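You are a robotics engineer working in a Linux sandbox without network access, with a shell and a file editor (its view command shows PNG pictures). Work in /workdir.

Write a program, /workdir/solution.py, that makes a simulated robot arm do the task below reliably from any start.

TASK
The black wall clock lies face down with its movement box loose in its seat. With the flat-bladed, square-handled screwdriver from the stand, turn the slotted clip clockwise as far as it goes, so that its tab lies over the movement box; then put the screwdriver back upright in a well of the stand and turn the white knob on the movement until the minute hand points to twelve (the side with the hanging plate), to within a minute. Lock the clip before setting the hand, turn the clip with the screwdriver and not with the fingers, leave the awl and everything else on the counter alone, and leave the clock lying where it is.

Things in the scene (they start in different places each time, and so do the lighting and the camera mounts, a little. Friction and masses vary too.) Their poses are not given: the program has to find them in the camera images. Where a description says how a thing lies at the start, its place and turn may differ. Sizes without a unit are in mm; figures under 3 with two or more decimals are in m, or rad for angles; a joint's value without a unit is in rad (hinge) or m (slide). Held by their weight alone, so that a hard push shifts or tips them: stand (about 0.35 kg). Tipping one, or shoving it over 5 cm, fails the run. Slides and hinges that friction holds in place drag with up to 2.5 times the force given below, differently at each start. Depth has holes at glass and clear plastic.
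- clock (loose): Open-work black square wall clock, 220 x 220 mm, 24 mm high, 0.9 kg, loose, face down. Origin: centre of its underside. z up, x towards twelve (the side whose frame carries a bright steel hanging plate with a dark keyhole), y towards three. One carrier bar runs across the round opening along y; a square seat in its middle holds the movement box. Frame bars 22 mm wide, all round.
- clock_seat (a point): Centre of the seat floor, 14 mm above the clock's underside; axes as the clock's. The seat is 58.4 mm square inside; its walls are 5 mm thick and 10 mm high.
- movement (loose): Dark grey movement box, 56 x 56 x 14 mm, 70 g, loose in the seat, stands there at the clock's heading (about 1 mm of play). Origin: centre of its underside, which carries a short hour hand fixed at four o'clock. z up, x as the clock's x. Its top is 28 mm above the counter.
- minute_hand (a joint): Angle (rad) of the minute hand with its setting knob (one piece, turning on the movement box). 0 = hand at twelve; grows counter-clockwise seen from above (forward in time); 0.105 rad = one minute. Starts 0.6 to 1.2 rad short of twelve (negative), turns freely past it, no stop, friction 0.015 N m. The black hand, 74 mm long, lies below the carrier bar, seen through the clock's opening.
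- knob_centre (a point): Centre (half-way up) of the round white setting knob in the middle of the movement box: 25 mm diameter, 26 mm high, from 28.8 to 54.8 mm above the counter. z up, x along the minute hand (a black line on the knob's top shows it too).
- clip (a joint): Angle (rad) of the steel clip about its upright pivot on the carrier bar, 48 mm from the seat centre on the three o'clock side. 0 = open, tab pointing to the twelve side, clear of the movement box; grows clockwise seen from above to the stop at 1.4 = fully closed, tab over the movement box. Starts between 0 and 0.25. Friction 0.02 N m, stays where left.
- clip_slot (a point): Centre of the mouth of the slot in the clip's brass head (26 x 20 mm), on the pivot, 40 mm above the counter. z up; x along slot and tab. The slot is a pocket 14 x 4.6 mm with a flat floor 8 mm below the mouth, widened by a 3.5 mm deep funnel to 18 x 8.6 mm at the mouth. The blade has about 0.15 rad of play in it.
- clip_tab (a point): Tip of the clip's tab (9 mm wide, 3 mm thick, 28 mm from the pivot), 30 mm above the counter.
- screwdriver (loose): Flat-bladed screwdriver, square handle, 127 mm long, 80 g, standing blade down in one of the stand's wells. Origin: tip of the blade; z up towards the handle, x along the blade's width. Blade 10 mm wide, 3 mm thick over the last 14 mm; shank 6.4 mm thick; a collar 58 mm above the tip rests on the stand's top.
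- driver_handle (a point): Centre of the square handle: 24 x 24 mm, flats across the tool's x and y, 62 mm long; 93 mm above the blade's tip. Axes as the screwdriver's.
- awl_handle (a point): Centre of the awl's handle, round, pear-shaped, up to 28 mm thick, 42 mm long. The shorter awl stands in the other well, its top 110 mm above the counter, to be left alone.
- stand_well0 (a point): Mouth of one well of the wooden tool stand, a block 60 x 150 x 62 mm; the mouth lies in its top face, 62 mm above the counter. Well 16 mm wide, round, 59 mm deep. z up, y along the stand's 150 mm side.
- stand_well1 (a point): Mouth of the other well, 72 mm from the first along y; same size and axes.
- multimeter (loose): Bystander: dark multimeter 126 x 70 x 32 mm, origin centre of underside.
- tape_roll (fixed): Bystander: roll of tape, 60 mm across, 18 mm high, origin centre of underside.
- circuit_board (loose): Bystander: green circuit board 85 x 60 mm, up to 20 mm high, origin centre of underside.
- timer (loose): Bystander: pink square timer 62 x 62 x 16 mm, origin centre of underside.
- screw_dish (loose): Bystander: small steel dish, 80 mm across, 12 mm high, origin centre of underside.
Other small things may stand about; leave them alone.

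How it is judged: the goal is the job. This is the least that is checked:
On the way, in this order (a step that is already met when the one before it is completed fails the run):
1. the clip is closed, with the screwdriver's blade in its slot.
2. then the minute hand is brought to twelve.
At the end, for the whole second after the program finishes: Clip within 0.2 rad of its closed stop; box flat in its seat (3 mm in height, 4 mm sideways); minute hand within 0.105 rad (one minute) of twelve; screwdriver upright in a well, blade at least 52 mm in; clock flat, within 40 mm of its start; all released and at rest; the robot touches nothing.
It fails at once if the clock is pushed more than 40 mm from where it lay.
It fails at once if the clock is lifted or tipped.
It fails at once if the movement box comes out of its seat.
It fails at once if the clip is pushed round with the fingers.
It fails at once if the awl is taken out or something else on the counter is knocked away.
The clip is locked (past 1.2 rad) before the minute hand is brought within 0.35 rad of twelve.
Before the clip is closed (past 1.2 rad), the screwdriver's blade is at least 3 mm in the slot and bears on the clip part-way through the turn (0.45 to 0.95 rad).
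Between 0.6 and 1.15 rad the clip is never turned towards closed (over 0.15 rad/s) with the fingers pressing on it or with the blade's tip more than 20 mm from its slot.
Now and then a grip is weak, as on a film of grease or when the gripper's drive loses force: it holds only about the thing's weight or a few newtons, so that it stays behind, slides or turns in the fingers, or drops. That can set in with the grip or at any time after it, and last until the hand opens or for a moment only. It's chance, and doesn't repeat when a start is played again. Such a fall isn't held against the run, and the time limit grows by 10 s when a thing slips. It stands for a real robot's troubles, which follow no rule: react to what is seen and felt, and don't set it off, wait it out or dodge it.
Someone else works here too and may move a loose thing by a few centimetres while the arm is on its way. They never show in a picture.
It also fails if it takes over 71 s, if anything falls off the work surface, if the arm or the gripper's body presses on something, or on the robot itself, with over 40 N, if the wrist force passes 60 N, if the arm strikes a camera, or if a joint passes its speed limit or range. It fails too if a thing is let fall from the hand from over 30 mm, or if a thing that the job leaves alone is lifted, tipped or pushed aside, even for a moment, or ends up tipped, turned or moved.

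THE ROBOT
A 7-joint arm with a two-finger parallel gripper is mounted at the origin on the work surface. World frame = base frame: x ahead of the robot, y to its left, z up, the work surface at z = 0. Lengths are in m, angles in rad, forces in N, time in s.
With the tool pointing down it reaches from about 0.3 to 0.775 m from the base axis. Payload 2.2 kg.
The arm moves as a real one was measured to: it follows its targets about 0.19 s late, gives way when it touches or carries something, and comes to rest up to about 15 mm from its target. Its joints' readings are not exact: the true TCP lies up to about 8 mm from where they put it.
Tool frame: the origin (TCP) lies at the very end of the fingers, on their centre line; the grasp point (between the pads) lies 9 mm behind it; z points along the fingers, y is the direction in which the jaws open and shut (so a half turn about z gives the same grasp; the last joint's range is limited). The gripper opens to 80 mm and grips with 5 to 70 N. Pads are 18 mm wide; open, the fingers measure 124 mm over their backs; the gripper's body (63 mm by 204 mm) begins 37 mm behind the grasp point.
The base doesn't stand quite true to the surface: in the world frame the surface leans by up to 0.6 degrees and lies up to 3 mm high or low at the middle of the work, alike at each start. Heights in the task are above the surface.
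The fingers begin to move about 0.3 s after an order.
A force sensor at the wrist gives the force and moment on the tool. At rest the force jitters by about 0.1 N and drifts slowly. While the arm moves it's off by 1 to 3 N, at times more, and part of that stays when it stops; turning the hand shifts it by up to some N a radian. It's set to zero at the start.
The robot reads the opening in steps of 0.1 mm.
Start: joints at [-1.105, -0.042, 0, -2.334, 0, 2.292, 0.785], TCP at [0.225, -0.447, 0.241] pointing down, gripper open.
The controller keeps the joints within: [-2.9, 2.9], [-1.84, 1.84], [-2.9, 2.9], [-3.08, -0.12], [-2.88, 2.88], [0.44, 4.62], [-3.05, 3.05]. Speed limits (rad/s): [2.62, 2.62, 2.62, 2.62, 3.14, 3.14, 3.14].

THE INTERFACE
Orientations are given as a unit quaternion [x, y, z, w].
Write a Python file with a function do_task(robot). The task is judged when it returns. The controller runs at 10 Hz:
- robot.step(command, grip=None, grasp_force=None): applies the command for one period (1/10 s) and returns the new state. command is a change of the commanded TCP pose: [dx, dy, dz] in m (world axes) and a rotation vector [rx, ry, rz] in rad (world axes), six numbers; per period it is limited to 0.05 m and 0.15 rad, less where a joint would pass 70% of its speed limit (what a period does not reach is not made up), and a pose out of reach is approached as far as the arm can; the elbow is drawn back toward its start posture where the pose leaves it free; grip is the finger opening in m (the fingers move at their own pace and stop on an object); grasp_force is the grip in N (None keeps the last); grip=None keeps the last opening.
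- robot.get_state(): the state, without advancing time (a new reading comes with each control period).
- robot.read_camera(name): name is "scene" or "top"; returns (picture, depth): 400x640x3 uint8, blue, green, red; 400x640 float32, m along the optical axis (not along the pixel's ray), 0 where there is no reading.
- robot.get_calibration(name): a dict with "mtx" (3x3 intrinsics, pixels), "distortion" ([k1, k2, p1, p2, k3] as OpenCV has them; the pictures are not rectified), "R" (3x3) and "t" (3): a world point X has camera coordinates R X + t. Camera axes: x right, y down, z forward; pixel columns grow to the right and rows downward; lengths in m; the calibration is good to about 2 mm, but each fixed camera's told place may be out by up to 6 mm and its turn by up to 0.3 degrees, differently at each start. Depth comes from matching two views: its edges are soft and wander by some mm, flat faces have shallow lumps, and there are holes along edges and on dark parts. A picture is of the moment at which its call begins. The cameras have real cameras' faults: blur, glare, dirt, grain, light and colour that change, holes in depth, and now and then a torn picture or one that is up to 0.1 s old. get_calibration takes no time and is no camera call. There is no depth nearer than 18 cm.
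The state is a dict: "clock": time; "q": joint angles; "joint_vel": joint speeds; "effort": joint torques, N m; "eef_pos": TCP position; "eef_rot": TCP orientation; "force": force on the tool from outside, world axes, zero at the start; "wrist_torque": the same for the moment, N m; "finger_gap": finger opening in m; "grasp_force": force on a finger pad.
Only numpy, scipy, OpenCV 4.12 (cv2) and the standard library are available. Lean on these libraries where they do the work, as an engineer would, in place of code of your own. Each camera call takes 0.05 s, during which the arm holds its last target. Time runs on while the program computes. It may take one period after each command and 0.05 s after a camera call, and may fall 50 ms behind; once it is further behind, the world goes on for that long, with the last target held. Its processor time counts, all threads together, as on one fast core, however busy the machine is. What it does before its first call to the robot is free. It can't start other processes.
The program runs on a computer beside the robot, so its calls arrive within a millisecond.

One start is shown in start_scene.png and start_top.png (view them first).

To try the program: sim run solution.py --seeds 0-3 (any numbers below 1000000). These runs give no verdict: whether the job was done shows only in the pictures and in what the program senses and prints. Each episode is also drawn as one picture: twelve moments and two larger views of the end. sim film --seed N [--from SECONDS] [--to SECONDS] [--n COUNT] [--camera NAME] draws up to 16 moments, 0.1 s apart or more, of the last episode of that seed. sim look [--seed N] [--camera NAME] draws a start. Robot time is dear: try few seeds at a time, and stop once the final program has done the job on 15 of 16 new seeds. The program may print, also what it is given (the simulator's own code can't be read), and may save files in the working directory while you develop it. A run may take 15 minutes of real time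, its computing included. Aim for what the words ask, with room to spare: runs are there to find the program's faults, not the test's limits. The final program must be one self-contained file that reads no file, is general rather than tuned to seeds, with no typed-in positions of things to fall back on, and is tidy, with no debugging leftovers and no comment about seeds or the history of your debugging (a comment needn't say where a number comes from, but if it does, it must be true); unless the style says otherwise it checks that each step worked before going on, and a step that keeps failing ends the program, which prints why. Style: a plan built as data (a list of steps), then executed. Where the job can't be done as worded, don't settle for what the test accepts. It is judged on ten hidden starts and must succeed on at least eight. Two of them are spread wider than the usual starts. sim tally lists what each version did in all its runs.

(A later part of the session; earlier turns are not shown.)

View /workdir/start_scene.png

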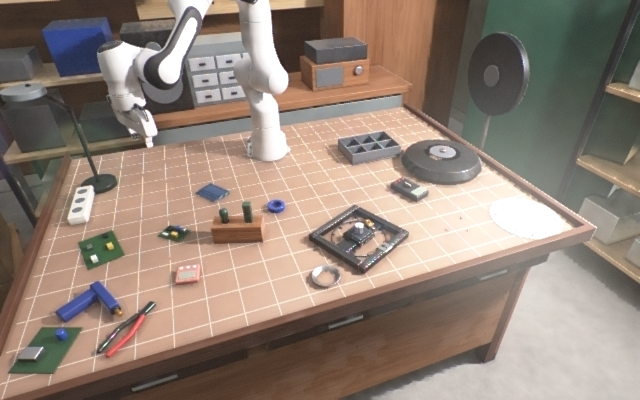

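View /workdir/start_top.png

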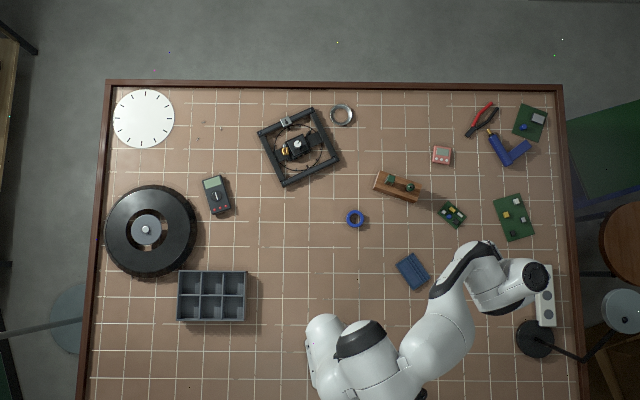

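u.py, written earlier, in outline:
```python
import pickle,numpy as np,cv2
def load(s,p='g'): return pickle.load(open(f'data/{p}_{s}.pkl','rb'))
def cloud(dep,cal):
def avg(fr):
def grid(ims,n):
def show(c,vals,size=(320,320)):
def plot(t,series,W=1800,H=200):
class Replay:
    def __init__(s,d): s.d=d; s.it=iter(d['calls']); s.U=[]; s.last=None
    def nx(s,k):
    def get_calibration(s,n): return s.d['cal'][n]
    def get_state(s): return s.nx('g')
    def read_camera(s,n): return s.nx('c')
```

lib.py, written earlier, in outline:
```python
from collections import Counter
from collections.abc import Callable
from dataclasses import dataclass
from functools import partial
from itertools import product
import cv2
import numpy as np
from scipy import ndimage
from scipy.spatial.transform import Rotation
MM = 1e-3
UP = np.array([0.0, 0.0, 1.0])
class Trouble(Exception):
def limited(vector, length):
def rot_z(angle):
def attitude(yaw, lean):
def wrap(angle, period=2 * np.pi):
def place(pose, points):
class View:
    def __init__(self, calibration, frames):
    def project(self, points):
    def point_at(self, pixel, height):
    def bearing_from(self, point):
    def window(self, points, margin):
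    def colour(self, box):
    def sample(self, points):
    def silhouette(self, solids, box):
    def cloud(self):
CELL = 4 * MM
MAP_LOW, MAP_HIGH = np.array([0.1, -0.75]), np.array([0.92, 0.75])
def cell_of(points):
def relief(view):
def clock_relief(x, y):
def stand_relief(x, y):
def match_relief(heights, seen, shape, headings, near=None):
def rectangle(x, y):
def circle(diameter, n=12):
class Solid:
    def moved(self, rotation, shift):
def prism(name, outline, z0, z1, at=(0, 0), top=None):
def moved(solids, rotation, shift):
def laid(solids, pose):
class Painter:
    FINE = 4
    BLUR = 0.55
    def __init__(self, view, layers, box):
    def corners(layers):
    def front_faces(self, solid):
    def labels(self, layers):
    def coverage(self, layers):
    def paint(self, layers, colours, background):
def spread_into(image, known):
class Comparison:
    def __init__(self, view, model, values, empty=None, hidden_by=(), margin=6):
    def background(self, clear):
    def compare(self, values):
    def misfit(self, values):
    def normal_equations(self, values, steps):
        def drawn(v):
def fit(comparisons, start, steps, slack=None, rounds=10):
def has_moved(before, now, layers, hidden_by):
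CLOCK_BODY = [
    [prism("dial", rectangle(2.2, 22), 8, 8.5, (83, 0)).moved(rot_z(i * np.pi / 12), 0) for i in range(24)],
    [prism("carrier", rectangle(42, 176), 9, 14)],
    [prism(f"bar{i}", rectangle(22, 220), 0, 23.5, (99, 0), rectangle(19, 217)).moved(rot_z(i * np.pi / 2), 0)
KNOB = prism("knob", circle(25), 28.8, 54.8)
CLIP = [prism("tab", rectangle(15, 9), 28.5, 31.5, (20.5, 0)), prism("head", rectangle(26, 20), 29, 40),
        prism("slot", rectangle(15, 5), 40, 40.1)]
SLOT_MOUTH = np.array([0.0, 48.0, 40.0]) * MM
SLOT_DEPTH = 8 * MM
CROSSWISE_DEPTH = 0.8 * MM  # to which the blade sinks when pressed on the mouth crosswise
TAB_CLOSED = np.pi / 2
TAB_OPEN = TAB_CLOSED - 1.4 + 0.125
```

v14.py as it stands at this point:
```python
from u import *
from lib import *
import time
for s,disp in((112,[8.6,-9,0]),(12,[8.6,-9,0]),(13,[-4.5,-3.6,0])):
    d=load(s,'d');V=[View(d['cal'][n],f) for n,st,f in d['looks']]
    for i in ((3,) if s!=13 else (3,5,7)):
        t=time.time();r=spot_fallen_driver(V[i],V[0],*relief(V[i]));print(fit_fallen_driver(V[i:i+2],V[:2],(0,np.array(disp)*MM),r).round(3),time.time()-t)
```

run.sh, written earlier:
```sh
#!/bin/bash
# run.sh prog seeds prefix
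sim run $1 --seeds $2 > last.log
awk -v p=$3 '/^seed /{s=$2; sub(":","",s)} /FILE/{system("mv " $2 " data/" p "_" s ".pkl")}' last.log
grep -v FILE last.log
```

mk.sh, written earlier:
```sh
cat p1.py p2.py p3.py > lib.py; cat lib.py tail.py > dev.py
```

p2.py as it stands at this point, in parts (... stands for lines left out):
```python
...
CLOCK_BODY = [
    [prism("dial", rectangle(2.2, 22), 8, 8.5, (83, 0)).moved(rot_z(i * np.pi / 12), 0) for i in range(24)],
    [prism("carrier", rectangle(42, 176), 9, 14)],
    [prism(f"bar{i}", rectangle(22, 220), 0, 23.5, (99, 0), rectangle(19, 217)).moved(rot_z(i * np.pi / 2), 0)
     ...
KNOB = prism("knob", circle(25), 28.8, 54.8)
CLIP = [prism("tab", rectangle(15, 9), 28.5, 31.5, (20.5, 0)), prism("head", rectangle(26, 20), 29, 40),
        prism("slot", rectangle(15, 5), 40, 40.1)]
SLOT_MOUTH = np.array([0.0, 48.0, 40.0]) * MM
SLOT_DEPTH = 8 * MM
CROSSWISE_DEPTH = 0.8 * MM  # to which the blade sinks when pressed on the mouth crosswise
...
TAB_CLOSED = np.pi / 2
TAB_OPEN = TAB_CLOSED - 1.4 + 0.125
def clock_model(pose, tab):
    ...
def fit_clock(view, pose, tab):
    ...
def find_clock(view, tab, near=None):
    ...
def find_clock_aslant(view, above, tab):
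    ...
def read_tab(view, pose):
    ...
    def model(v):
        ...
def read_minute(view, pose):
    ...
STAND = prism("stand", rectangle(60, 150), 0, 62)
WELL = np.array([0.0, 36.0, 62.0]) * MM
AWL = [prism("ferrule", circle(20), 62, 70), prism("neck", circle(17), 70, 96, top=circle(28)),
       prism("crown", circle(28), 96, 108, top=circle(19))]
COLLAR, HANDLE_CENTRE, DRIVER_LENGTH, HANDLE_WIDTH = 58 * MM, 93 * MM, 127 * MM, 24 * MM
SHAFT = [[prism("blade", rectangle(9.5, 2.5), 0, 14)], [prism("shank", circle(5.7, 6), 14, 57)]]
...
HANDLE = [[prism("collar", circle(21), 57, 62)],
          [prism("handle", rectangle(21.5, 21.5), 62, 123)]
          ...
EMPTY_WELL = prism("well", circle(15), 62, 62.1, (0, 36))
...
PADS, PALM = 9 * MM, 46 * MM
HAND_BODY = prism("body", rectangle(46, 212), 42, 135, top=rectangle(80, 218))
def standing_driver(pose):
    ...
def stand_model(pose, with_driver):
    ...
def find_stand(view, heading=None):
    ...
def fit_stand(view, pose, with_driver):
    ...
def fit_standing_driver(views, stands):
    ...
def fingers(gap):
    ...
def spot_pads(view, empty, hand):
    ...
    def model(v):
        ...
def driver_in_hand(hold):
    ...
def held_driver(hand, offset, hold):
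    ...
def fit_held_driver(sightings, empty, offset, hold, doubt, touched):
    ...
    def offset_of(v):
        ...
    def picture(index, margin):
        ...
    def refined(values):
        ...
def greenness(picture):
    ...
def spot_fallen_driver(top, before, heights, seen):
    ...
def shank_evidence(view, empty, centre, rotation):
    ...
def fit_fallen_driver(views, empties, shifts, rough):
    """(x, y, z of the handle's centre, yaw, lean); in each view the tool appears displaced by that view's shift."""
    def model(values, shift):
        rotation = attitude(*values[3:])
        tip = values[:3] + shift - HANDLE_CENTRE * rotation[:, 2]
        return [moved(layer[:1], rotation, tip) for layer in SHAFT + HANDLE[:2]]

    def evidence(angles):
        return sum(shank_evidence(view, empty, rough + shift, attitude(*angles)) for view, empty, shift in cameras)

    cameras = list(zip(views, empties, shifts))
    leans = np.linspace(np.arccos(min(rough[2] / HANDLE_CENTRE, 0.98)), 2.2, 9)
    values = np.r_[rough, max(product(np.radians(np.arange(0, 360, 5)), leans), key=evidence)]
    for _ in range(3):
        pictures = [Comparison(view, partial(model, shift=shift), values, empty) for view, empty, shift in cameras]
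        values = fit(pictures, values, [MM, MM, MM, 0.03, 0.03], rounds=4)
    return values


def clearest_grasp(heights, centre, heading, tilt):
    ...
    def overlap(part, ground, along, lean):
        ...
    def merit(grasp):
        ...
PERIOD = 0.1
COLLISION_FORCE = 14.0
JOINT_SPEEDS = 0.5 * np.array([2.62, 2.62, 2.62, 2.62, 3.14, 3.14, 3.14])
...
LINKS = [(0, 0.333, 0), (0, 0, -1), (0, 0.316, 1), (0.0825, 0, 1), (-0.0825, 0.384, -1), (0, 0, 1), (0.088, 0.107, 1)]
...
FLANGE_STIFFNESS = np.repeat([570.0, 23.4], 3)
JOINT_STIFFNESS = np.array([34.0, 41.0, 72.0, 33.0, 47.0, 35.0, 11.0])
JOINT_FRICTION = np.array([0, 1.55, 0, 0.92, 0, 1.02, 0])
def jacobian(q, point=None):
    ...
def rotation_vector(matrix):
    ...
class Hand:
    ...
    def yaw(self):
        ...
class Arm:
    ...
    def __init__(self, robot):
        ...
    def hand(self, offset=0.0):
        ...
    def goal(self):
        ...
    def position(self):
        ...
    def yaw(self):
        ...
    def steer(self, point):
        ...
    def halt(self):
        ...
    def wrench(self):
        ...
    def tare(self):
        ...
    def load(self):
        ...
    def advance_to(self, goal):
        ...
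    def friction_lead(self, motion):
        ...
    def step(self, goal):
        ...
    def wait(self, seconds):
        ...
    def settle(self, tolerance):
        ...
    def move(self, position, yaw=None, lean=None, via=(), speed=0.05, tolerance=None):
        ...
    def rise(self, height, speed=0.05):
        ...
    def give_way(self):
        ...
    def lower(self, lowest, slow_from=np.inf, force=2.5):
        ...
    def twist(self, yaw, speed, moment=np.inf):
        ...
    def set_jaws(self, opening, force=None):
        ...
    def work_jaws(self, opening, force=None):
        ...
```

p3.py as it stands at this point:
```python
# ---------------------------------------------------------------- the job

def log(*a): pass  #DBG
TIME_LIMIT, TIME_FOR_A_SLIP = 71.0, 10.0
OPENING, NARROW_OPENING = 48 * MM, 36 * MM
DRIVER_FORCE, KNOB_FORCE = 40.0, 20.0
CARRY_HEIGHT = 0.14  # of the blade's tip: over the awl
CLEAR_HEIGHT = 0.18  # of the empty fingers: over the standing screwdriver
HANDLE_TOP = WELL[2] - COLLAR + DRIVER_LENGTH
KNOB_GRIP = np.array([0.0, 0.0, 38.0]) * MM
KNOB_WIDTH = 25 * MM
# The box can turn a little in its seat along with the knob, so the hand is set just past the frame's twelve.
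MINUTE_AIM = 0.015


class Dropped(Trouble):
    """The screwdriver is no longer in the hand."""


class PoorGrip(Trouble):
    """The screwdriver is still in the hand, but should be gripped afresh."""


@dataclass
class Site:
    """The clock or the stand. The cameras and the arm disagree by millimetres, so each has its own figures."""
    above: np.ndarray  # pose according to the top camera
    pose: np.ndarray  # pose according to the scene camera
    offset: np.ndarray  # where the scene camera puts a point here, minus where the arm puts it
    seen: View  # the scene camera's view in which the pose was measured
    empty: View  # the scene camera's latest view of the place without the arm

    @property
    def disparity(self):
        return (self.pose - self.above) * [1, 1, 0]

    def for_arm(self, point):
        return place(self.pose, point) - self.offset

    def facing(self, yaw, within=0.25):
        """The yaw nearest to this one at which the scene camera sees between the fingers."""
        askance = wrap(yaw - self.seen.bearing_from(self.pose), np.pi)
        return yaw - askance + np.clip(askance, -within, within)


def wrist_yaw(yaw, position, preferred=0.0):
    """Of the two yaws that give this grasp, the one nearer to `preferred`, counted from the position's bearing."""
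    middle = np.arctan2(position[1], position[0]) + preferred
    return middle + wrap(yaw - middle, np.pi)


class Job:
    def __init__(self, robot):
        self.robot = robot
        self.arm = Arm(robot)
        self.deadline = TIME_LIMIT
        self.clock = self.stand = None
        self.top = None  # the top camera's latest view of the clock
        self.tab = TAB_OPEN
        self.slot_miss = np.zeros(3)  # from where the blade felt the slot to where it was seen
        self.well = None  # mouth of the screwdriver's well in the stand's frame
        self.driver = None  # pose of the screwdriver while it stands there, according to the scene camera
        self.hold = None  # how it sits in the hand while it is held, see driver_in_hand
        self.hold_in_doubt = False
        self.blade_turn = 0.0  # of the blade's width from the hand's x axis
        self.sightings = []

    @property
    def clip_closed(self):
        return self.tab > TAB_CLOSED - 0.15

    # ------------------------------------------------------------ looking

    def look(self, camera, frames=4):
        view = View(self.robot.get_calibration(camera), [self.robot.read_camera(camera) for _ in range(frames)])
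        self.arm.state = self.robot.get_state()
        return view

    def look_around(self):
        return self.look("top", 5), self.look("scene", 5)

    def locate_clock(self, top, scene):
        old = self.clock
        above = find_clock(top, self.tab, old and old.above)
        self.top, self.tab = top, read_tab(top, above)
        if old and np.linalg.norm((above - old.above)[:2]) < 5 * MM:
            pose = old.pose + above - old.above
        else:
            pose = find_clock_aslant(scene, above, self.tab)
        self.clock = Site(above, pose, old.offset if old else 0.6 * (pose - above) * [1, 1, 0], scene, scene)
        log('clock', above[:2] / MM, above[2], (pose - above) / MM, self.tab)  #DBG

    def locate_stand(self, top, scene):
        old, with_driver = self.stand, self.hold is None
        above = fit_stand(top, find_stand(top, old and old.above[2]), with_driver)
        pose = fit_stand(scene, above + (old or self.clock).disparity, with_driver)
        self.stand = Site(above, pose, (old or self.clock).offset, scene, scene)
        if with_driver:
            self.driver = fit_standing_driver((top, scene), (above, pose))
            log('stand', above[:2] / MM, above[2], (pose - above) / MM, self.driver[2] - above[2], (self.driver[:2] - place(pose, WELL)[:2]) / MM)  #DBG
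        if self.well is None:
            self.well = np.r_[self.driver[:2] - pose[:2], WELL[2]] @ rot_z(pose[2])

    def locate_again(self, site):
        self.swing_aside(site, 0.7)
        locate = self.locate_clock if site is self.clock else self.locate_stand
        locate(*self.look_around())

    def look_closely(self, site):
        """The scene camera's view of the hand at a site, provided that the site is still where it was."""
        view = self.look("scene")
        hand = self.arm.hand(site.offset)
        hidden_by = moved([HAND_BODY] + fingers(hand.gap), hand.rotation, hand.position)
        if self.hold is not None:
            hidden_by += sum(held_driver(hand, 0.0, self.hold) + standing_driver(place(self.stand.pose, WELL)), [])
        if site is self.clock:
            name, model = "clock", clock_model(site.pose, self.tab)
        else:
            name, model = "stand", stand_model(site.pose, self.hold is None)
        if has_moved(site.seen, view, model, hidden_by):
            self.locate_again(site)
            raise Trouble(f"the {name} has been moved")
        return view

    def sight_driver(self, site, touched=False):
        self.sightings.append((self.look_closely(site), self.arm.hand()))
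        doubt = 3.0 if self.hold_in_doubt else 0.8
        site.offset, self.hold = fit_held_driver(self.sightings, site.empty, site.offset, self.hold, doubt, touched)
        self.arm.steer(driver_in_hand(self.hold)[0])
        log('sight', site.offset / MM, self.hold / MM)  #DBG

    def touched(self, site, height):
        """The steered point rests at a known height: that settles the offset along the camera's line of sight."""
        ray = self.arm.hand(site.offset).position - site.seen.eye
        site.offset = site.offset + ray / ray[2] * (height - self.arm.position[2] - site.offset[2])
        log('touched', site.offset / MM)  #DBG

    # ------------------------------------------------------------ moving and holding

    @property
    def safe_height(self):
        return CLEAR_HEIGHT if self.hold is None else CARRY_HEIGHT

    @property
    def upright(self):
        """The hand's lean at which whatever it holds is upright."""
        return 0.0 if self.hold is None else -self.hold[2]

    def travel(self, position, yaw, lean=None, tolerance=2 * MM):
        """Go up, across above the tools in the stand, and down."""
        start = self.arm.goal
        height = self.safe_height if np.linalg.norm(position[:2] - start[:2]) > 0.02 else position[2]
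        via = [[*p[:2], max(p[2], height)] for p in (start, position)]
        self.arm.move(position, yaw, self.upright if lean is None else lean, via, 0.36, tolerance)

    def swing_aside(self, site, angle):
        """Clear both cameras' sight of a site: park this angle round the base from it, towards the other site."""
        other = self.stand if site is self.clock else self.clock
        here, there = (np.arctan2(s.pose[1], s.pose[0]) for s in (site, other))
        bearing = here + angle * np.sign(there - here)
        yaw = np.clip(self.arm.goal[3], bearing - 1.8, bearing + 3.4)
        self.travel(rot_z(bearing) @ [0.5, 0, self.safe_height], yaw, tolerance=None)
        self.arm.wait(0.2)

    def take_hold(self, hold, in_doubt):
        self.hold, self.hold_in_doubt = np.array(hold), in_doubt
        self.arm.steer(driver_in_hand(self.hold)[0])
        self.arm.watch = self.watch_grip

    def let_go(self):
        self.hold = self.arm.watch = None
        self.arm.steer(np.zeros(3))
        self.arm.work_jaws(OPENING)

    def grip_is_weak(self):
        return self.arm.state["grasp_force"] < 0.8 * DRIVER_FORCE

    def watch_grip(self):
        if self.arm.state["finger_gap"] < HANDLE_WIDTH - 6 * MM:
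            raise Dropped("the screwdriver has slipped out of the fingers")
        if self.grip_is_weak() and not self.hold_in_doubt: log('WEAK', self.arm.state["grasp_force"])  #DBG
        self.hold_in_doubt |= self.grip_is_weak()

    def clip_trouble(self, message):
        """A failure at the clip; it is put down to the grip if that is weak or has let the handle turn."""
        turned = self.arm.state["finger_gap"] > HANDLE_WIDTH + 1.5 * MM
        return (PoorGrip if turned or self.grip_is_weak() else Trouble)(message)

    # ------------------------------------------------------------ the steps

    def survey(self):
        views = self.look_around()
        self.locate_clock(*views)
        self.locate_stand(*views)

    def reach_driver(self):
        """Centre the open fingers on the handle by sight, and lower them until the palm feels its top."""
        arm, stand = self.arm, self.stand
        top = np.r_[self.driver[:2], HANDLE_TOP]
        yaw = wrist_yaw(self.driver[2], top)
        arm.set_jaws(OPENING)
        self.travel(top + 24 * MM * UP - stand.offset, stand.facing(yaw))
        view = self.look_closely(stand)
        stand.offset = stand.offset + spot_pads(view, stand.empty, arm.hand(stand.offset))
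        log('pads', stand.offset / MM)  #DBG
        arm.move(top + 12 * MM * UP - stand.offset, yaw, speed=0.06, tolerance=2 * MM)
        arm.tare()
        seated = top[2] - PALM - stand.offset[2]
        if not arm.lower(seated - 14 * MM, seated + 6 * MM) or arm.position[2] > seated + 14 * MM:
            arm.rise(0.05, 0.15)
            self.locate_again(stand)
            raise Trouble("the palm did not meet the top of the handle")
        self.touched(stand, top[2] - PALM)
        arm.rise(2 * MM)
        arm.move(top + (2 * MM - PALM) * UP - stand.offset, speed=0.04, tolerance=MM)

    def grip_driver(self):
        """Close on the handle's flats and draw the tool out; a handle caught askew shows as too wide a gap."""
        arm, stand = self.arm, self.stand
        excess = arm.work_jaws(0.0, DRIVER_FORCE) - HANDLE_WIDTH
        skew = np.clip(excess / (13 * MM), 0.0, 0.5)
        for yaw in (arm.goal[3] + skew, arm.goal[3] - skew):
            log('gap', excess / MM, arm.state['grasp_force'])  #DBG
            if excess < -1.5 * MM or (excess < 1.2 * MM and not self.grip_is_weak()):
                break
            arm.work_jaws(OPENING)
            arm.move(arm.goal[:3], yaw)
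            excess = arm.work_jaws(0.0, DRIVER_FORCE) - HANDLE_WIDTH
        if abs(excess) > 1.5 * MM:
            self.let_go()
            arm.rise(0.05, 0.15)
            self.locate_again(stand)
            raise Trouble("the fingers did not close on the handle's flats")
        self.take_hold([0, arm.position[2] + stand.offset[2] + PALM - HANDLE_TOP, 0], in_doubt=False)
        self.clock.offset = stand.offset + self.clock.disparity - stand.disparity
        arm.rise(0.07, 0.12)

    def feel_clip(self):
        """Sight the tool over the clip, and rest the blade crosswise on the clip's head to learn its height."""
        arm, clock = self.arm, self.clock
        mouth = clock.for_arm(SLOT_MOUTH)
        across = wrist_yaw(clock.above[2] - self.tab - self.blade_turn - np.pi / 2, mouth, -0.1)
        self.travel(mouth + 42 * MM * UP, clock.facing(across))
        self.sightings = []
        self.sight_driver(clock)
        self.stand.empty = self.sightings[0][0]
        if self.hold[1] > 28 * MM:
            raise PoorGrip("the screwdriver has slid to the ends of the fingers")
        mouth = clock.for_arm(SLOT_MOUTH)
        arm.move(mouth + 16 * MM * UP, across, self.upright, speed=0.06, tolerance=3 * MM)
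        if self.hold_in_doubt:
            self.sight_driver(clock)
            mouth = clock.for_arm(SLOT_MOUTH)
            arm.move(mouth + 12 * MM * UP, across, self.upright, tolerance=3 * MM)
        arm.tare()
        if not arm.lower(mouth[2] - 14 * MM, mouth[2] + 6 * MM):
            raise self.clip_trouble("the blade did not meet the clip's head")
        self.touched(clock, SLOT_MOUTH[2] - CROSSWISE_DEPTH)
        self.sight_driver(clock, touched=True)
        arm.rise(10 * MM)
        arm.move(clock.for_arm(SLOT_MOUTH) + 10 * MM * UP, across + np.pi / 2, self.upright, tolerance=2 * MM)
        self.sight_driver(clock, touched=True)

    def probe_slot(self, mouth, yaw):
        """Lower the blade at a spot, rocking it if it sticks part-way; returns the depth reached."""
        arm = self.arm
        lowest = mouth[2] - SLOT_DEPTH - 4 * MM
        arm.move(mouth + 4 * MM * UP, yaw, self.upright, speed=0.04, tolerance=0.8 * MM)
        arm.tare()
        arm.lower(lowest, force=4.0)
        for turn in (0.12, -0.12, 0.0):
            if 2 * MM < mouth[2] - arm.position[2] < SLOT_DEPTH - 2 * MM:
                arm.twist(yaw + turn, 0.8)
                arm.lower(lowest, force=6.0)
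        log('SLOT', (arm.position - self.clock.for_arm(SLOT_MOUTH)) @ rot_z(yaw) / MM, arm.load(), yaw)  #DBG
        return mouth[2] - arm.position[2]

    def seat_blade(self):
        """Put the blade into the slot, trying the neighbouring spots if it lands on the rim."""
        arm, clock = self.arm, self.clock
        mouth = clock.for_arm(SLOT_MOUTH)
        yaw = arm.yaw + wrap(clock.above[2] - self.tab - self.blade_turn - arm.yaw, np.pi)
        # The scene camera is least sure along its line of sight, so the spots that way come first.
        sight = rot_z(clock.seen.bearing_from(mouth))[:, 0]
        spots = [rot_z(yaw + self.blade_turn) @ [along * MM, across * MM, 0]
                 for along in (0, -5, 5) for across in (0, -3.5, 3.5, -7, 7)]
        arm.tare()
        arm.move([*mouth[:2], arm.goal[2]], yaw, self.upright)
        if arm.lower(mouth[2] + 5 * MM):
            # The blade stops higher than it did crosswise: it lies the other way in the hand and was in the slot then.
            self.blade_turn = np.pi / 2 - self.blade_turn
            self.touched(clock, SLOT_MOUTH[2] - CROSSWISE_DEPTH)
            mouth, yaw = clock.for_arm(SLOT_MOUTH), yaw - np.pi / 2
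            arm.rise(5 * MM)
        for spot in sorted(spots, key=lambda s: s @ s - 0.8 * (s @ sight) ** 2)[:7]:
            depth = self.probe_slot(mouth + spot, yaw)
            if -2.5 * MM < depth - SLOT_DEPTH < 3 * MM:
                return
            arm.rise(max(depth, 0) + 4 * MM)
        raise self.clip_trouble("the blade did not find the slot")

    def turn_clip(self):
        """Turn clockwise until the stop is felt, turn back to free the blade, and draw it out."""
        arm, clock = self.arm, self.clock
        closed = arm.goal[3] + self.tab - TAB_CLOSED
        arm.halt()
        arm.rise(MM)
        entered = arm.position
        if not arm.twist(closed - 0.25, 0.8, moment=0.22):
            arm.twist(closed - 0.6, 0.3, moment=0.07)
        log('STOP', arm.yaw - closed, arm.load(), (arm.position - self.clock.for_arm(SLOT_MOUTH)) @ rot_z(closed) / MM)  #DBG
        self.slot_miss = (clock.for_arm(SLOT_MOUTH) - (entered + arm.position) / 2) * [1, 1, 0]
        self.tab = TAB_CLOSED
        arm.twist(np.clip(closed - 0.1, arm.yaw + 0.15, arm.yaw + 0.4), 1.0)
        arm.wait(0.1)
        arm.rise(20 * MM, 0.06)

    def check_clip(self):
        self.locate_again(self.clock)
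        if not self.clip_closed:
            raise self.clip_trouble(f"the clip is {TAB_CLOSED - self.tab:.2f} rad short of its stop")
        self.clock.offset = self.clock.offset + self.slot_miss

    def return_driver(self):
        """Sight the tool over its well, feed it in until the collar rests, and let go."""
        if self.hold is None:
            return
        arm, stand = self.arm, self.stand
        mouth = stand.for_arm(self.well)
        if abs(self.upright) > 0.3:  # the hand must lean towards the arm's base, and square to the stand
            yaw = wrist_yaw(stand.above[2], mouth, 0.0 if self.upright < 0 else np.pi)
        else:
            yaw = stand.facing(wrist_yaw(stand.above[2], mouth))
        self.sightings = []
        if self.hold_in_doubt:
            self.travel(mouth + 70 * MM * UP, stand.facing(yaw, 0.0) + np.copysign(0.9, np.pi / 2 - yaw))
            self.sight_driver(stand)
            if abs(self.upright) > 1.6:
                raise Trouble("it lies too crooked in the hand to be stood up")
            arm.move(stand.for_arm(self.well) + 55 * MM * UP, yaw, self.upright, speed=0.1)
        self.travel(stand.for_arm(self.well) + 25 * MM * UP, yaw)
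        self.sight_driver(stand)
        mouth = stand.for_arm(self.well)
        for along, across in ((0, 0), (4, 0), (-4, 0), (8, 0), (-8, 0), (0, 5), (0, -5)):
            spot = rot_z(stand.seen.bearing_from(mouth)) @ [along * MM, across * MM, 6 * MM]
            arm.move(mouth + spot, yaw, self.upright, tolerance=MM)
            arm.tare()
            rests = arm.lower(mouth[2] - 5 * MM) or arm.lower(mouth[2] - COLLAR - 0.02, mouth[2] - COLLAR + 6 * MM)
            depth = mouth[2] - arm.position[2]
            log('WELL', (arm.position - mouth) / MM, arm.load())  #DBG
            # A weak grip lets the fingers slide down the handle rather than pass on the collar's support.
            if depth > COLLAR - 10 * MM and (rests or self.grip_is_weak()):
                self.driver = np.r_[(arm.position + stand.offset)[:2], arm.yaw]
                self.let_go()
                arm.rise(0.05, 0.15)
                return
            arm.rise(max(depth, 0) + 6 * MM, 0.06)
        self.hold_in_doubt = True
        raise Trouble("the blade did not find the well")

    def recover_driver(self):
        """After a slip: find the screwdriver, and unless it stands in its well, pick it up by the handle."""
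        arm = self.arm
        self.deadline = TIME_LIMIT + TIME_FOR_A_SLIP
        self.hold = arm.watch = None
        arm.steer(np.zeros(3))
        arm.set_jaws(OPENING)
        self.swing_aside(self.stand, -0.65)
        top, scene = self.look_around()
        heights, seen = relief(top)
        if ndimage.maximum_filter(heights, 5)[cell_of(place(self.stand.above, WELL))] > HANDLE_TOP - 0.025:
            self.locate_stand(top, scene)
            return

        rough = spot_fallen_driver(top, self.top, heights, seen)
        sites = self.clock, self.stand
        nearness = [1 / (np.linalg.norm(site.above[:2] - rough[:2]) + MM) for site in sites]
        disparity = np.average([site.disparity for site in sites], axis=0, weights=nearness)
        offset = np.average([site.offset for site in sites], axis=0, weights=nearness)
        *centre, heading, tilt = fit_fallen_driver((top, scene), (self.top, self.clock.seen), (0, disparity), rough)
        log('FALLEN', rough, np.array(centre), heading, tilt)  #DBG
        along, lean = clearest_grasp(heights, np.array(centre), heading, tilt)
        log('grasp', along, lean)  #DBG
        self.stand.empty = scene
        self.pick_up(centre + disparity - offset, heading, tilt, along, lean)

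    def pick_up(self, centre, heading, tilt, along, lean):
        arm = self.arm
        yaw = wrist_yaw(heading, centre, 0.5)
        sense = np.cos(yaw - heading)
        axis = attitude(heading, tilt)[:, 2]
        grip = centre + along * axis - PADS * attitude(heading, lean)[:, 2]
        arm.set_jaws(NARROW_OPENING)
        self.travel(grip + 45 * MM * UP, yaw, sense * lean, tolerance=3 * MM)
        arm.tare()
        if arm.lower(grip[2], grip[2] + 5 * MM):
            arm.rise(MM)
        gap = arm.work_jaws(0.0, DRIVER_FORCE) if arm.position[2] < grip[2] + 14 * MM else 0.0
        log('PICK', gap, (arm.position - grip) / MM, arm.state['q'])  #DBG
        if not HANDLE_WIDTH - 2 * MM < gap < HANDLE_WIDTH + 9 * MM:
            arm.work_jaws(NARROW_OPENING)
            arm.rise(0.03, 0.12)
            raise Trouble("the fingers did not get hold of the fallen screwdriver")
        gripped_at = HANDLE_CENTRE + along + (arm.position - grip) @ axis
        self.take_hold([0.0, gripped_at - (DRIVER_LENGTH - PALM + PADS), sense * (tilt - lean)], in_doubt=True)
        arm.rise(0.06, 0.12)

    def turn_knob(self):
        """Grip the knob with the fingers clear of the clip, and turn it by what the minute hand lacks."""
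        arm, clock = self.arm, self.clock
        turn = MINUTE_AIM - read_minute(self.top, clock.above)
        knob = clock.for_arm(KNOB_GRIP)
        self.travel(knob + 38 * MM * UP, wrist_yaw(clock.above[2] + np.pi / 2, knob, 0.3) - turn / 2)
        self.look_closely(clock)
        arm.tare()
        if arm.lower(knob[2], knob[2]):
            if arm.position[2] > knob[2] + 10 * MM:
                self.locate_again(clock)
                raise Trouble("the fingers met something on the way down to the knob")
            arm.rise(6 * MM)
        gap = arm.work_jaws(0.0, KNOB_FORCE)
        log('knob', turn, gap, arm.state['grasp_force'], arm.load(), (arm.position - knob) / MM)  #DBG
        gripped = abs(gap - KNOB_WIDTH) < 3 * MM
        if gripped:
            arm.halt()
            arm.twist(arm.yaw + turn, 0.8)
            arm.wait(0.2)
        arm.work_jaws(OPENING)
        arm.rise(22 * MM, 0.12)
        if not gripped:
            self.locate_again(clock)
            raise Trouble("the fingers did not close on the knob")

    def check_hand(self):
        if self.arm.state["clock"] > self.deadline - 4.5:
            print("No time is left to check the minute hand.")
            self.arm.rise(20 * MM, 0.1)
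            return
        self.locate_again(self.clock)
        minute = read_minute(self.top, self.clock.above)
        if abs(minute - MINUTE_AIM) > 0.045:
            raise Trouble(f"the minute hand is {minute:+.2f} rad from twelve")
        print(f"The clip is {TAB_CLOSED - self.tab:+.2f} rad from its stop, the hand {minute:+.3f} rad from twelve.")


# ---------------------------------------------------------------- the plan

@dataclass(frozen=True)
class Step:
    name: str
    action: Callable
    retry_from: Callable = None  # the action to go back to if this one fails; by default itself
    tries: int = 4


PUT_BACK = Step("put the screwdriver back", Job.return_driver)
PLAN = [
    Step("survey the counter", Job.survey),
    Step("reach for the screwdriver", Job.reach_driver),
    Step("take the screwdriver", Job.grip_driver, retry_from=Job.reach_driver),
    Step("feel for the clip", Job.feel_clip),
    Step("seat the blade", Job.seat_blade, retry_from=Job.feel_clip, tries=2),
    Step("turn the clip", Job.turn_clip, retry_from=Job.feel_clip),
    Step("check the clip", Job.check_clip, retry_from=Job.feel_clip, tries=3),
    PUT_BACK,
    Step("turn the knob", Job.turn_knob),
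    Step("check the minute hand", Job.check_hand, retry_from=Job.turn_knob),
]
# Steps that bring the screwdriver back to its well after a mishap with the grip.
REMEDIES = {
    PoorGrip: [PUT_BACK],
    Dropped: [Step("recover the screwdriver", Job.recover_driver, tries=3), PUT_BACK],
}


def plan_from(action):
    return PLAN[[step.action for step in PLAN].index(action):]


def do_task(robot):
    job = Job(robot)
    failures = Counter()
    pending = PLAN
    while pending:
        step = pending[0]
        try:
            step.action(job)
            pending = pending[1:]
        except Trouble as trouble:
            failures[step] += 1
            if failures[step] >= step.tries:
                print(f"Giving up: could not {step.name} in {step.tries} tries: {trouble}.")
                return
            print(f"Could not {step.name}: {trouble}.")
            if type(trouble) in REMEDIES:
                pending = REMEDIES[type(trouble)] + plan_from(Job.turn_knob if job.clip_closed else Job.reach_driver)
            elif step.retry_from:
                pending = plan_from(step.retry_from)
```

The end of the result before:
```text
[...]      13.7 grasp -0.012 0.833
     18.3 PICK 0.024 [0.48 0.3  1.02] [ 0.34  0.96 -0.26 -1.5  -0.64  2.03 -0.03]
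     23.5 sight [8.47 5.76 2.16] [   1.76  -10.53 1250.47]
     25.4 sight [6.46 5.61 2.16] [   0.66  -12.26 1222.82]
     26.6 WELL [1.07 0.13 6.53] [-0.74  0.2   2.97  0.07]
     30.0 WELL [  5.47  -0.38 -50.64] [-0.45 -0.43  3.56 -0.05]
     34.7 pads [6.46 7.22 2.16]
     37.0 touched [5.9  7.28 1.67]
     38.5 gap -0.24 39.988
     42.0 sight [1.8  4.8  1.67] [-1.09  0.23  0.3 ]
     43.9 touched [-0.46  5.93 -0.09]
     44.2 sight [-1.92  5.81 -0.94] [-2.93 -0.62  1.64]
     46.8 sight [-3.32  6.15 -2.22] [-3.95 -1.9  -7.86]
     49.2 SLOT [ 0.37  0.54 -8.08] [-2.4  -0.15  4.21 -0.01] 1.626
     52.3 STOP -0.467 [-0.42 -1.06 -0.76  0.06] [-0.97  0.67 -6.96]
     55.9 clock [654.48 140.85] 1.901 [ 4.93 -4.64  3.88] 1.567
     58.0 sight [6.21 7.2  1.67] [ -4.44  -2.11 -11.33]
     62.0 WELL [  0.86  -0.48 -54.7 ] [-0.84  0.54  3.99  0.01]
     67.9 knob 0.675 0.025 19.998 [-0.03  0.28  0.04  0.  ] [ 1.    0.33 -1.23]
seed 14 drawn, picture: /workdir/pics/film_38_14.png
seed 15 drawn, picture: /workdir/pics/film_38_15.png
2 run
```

```bash
cd /workdir; cp data/r_14.pkl data/d_14.pkl; cp data/r_15.pkl data/d_15.pkl; python3 - <<'E'
s=open('p2.py').read()
s=s.replace("    leans = np.linspace(np.arccos(min(rough[2] / HANDLE_CENTRE, 0.98)), 2.2, 9)\n","""    # Neither end can lie below the counter.
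    leans = np.linspace(*np.arccos(np.clip([rough[2] / HANDLE_CENTRE, (0.01 - rough[2]) / 0.022], -0.6, 0.98)), 7)
""").replace("return sum(shank_evidence(view, empty, rough + shift, attitude(*angles)) for view, empty, shift in cameras)","rotation = attitude(*angles)\n        return np.prod([shank_evidence(view, empty, rough + shift, rotation) + 0.05 for view, empty, shift in cameras])")
open('p2.py','w').write(s)
E
sh mk.sh; cat > v14.py <<'E'
from u import *
from lib import *
ims=[]
for s,disp in((112,[8.6,-9,0]),(12,[8.6,-9,0]),(13,[-4.5,-3.6,0]),(14,[3,-3,0]),(15,[7,-4,0])):
    d=load(s,'d');V=[View(d['cal'][n],f) for n,st,f in d['looks']];disp=np.array(disp)*MM
    for i in ((3,5) if s==13 else (3,5,7) if s==14 else (3,)):
        r=spot_fallen_driver(V[i],V[0],*relief(V[i]));v=fit_fallen_driver(V[i:i+2],V[:2],(0,disp),r);print(s,r.round(3),v.round(3))
        for W,sh in((V[i],0),(V[i+1],disp)):
            b=W.window(v[:3]+sh,35);im=cv2.resize(W.colour(b).astype('u1'),(360,360),interpolation=2);ax=attitude(*v[3:])[:,2]
            for k in(-.093,-.033,.031): cv2.circle(im,tuple(((W.project(v[:3]+sh+k*ax)-b[:2]+.5)*5).astype(int)),3,(0,0,255),-1)
            ims.append(im)
cv2.imwrite('a.png',grid(ims,4))
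E
python3 v14.py
```

View /workdir/a.png

```text
112 [0.575 0.273 0.024] [0.568 0.281 0.019 5.833 2.118]
12 [0.505 0.311 0.015] [0.497 0.319 0.01  5.406 1.557]
13 [0.54  0.238 0.021] [0.537 0.242 0.014 6.19  1.682]
13 [0.533 0.242 0.017] [0.533 0.244 0.018 6.177 1.527]
14 [ 0.561 -0.115  0.012] [ 0.56  -0.107  0.012  1.576  1.561]
14 [ 0.566 -0.115  0.012] [ 0.564 -0.107  0.011  1.56   1.565]
14 [ 0.569 -0.115  0.014] [ 0.566 -0.107  0.011  1.524  1.568]
15 [ 0.654 -0.01   0.028] [ 0.652 -0.014  0.025  1.391  2.058]
```

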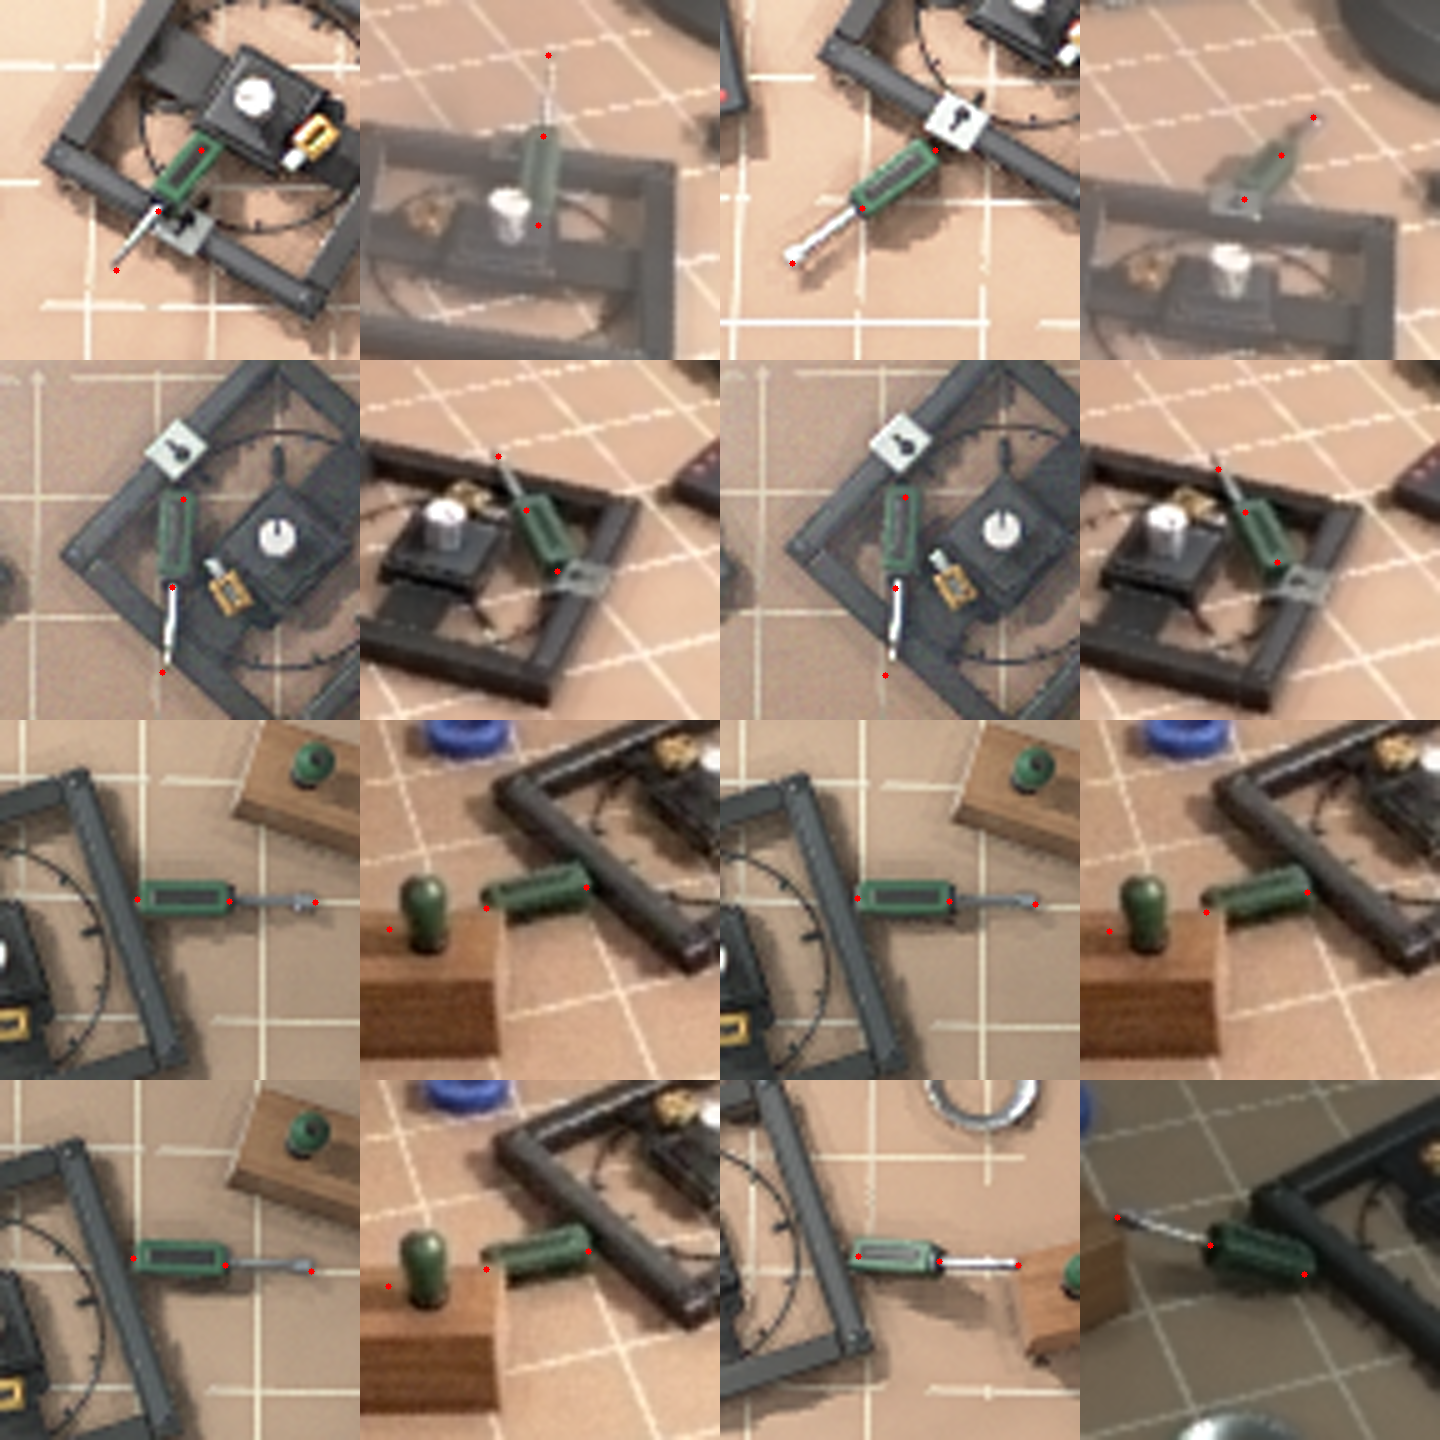

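```bash
cd /workdir; python3 - <<'E'
s=open('p3.py').read()
s=s.replace('''        if not arm.twist(closed - 0.25, 0.8, moment=0.22):
            arm.twist(closed - 0.6, 0.3, moment=0.07)
''','''        # The blade's play and give put the hand about 0.3 rad ahead of the clip.
        if arm.twist(closed - 0.25, 0.8, moment=0.22) or arm.twist(closed - 0.6, 0.3, moment=0.07):
            self.tab = TAB_CLOSED
''').replace("        self.tab = TAB_CLOSED\n        arm.twist(np","        arm.twist(np")
open('p3.py','w').write(s)
E
sh mk.sh; cat > v15.py <<'E'
from u import *
from lib import *
rng=np.random.default_rng(0);n=ok=0
for s in(0,1,4,5,6,7,8,9,10,11):
    d=load(s,'k');V=[View(d['cal'][n_],f) for n_,st,f in d['looks']];a=find_clock(V[0],.33);p=find_clock_aslant(V[1],a,.33);b=fit_stand(V[1],fit_stand(V[0],find_stand(V[0]),True)+(p-a),True)
    for m,i,c in((clock_model(p,.33),3,p),(stand_model(b,True),2,b)):
        mask=ndimage.binary_dilation(V[1].silhouette(sum(m,[]),(0,0,640,400))).astype('u1');im=V[i].picture.astype('u1');bg=cv2.inpaint(im,mask,3,0)
        for k in range(8):
            c0=c*[1,1,0];sh=V[1].project(c0+rot_z(k*.785)[:,0]*rng.uniform(.01,.05))-V[1].project(c0);M=np.c_[np.eye(2),sh]
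            new=np.where(cv2.warpAffine(mask,M,(640,400))[...,None]>0,cv2.warpAffine(im,M,(640,400)),bg)
            n+=1;ok+=has_moved(V[1],View(d['cal']['scene'],[(new,V[i].frames[0][1])]),m,[])
print(ok,n)
E
python3 v15.py
cat dev.py > dev2.py; cat >> dev2.py <<'E'
_hm=has_moved;_k=[0]
def has_moved(*a):
    _k[0]+=1; return _k[0] in(1,3,7) or _hm(*a)
_fs=fit_standing_driver
def fit_standing_driver(*a): return _fs(*a)+[0,0,.42]
E
./run.sh dev2.py 16 r | grep -v 'slipped?\|sight'
(cat dev.py inj.py; cat <<'E'
TRIG=lambda A,t: A.position[2]>.004
_sv=Job.locate_stand
def _ls(s,*a): _sv(s,*a); s.blade_turn=np.pi/2
Job.locate_stand=_ls
E
) > dev2.py; ./run.sh dev2.py 17 r | grep -v 'slipped?\|sight'
```

```text
160 160
seed 16: ran (72.08 s, 3.08 s of it while the program computed)
  peaks (forces smoothed over 0.04 s; joint_speed as a share of its limit): {'wrist_N': 4.73, 'joint_speed': 0.47}
  printed:
      1.1 clock [633.66 162.52] 5.263 [11.11  9.29 -0.11] 0.147
      1.3 stand [ 575.25 -200.79] 0.149 [15.99 11.51 22.83] 0.828 [ 1.4  -0.16]
      6.5 stand [ 575.38 -200.53] 0.144 [15.89 11.24 28.46] 0.835 [ 1.49 -0.14]
    Could not reach for the screwdriver: the stand has been moved.
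      8.6 pads [11.13  9.66  0.  ]
     11.6 touched [14.18  9.22  2.4 ]
     13.4 gap -0.02 3.891
     15.1 gap -0.24 39.995
     15.2 WEAK 19.746
     21.3 clock [633.7  162.58] 5.263 [11.11  9.29 -0.11] 0.152
    Could not feel for the clip: the clock has been moved.
     26.8 touched [ 5.41  7.43 -0.35]
     32.6 clock [633.53 162.62] 5.265 [11.11  9.29 -0.11] 0.154
    Could not feel for the clip: the clock has been moved.
     40.2 touched [ 3.09  8.47 -3.29]
     45.7 SLOT [-0.25 -0.6  -7.81] [-0.52  0.1   4.93  0.  ] 1.969
     49.1 STOP -0.528 [0.03 0.35 1.87 0.02] [ 0.6  -0.32 -6.71]
     53.0 clock [633.7  162.66] 5.264 [11.11  9.29 -0.11] 1.572
     58.7 WELL [0.7  0.28 4.16] [-0.42  0.34  2.93  0.  ]
     62.1 WELL [  4.98  -0.83 -53.17] [-0.93  0.11  2.84 -0.  ]
     68.0 knob 0.816 0.025 20.001 [ 0.08 -0.24  0.68  0.01] [ 0.51  0.59 -0.1 ]
    No time is left to check the minute hand.
seed 16 drawn, picture: /workdir/pics/film_39_16.png
1 run
seed 17: ran (56.58 s, 2.08 s of it while the program computed)
  peaks (forces smoothed over 0.04 s; joint_speed as a share of its limit): {'wrist_N': 5.38, 'joint_speed': 0.37}
  printed:
      1.0 clock [654.44  81.58] 0.121 [13.58 -8.19  0.83] 0.331
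      1.3 stand [ 567.81 -178.12] 3.21 [17.29 -7.42 12.38] -0.378 [0.85 1.9 ]
      3.9 pads [6.47 6.64 0.  ]
      6.5 touched [9.63 6.37 2.57]
      8.1 gap -0.24 39.981
      8.4 INJECT [ 0.58 -0.23  0.01]
      8.8 WEAK 0.0
    Could not feel for the clip: the screwdriver has slipped out of the fingers.
     11.9 stand [ 567.79 -179.35] 3.204 [17.53 -7.01 19.29] -0.334 [0.12 0.23]
     14.3 pads [9.8  5.54 2.57]
     16.7 touched [9.57 5.56 2.38]
     18.2 gap -0.24 39.97
     24.0 touched [10.16  0.25  7.03]
     27.7 touched [-1.15  5.26 -2.18]
     30.9 SLOT [ 0.38  0.74 -7.43] [-1.01  0.02  5.07  0.04] -0.21
     33.9 STOP -0.475 [-0.05 -0.43 -0.77  0.14] [ 0.75 -1.28 -6.85]
     37.8 clock [654.41  83.05] 0.116 [13.58 -8.19  0.83] 1.613
     43.9 WELL [ -0.56   0.02 -55.33] [-0.93  0.45  4.86  0.  ]
     49.6 knob 1.115 0.025 19.988 [0.07 0.34 1.16 0.  ] [ 0.34  0.91 -0.9 ]
     55.2 clock [656.01  82.59] 0.116 [13.58 -8.19  0.83] 1.558
    The clip is +0.01 rad from its stop, the hand -0.014 rad from twelve.
seed 17 drawn, picture: /workdir/pics/film_40_17.png
1 run
```

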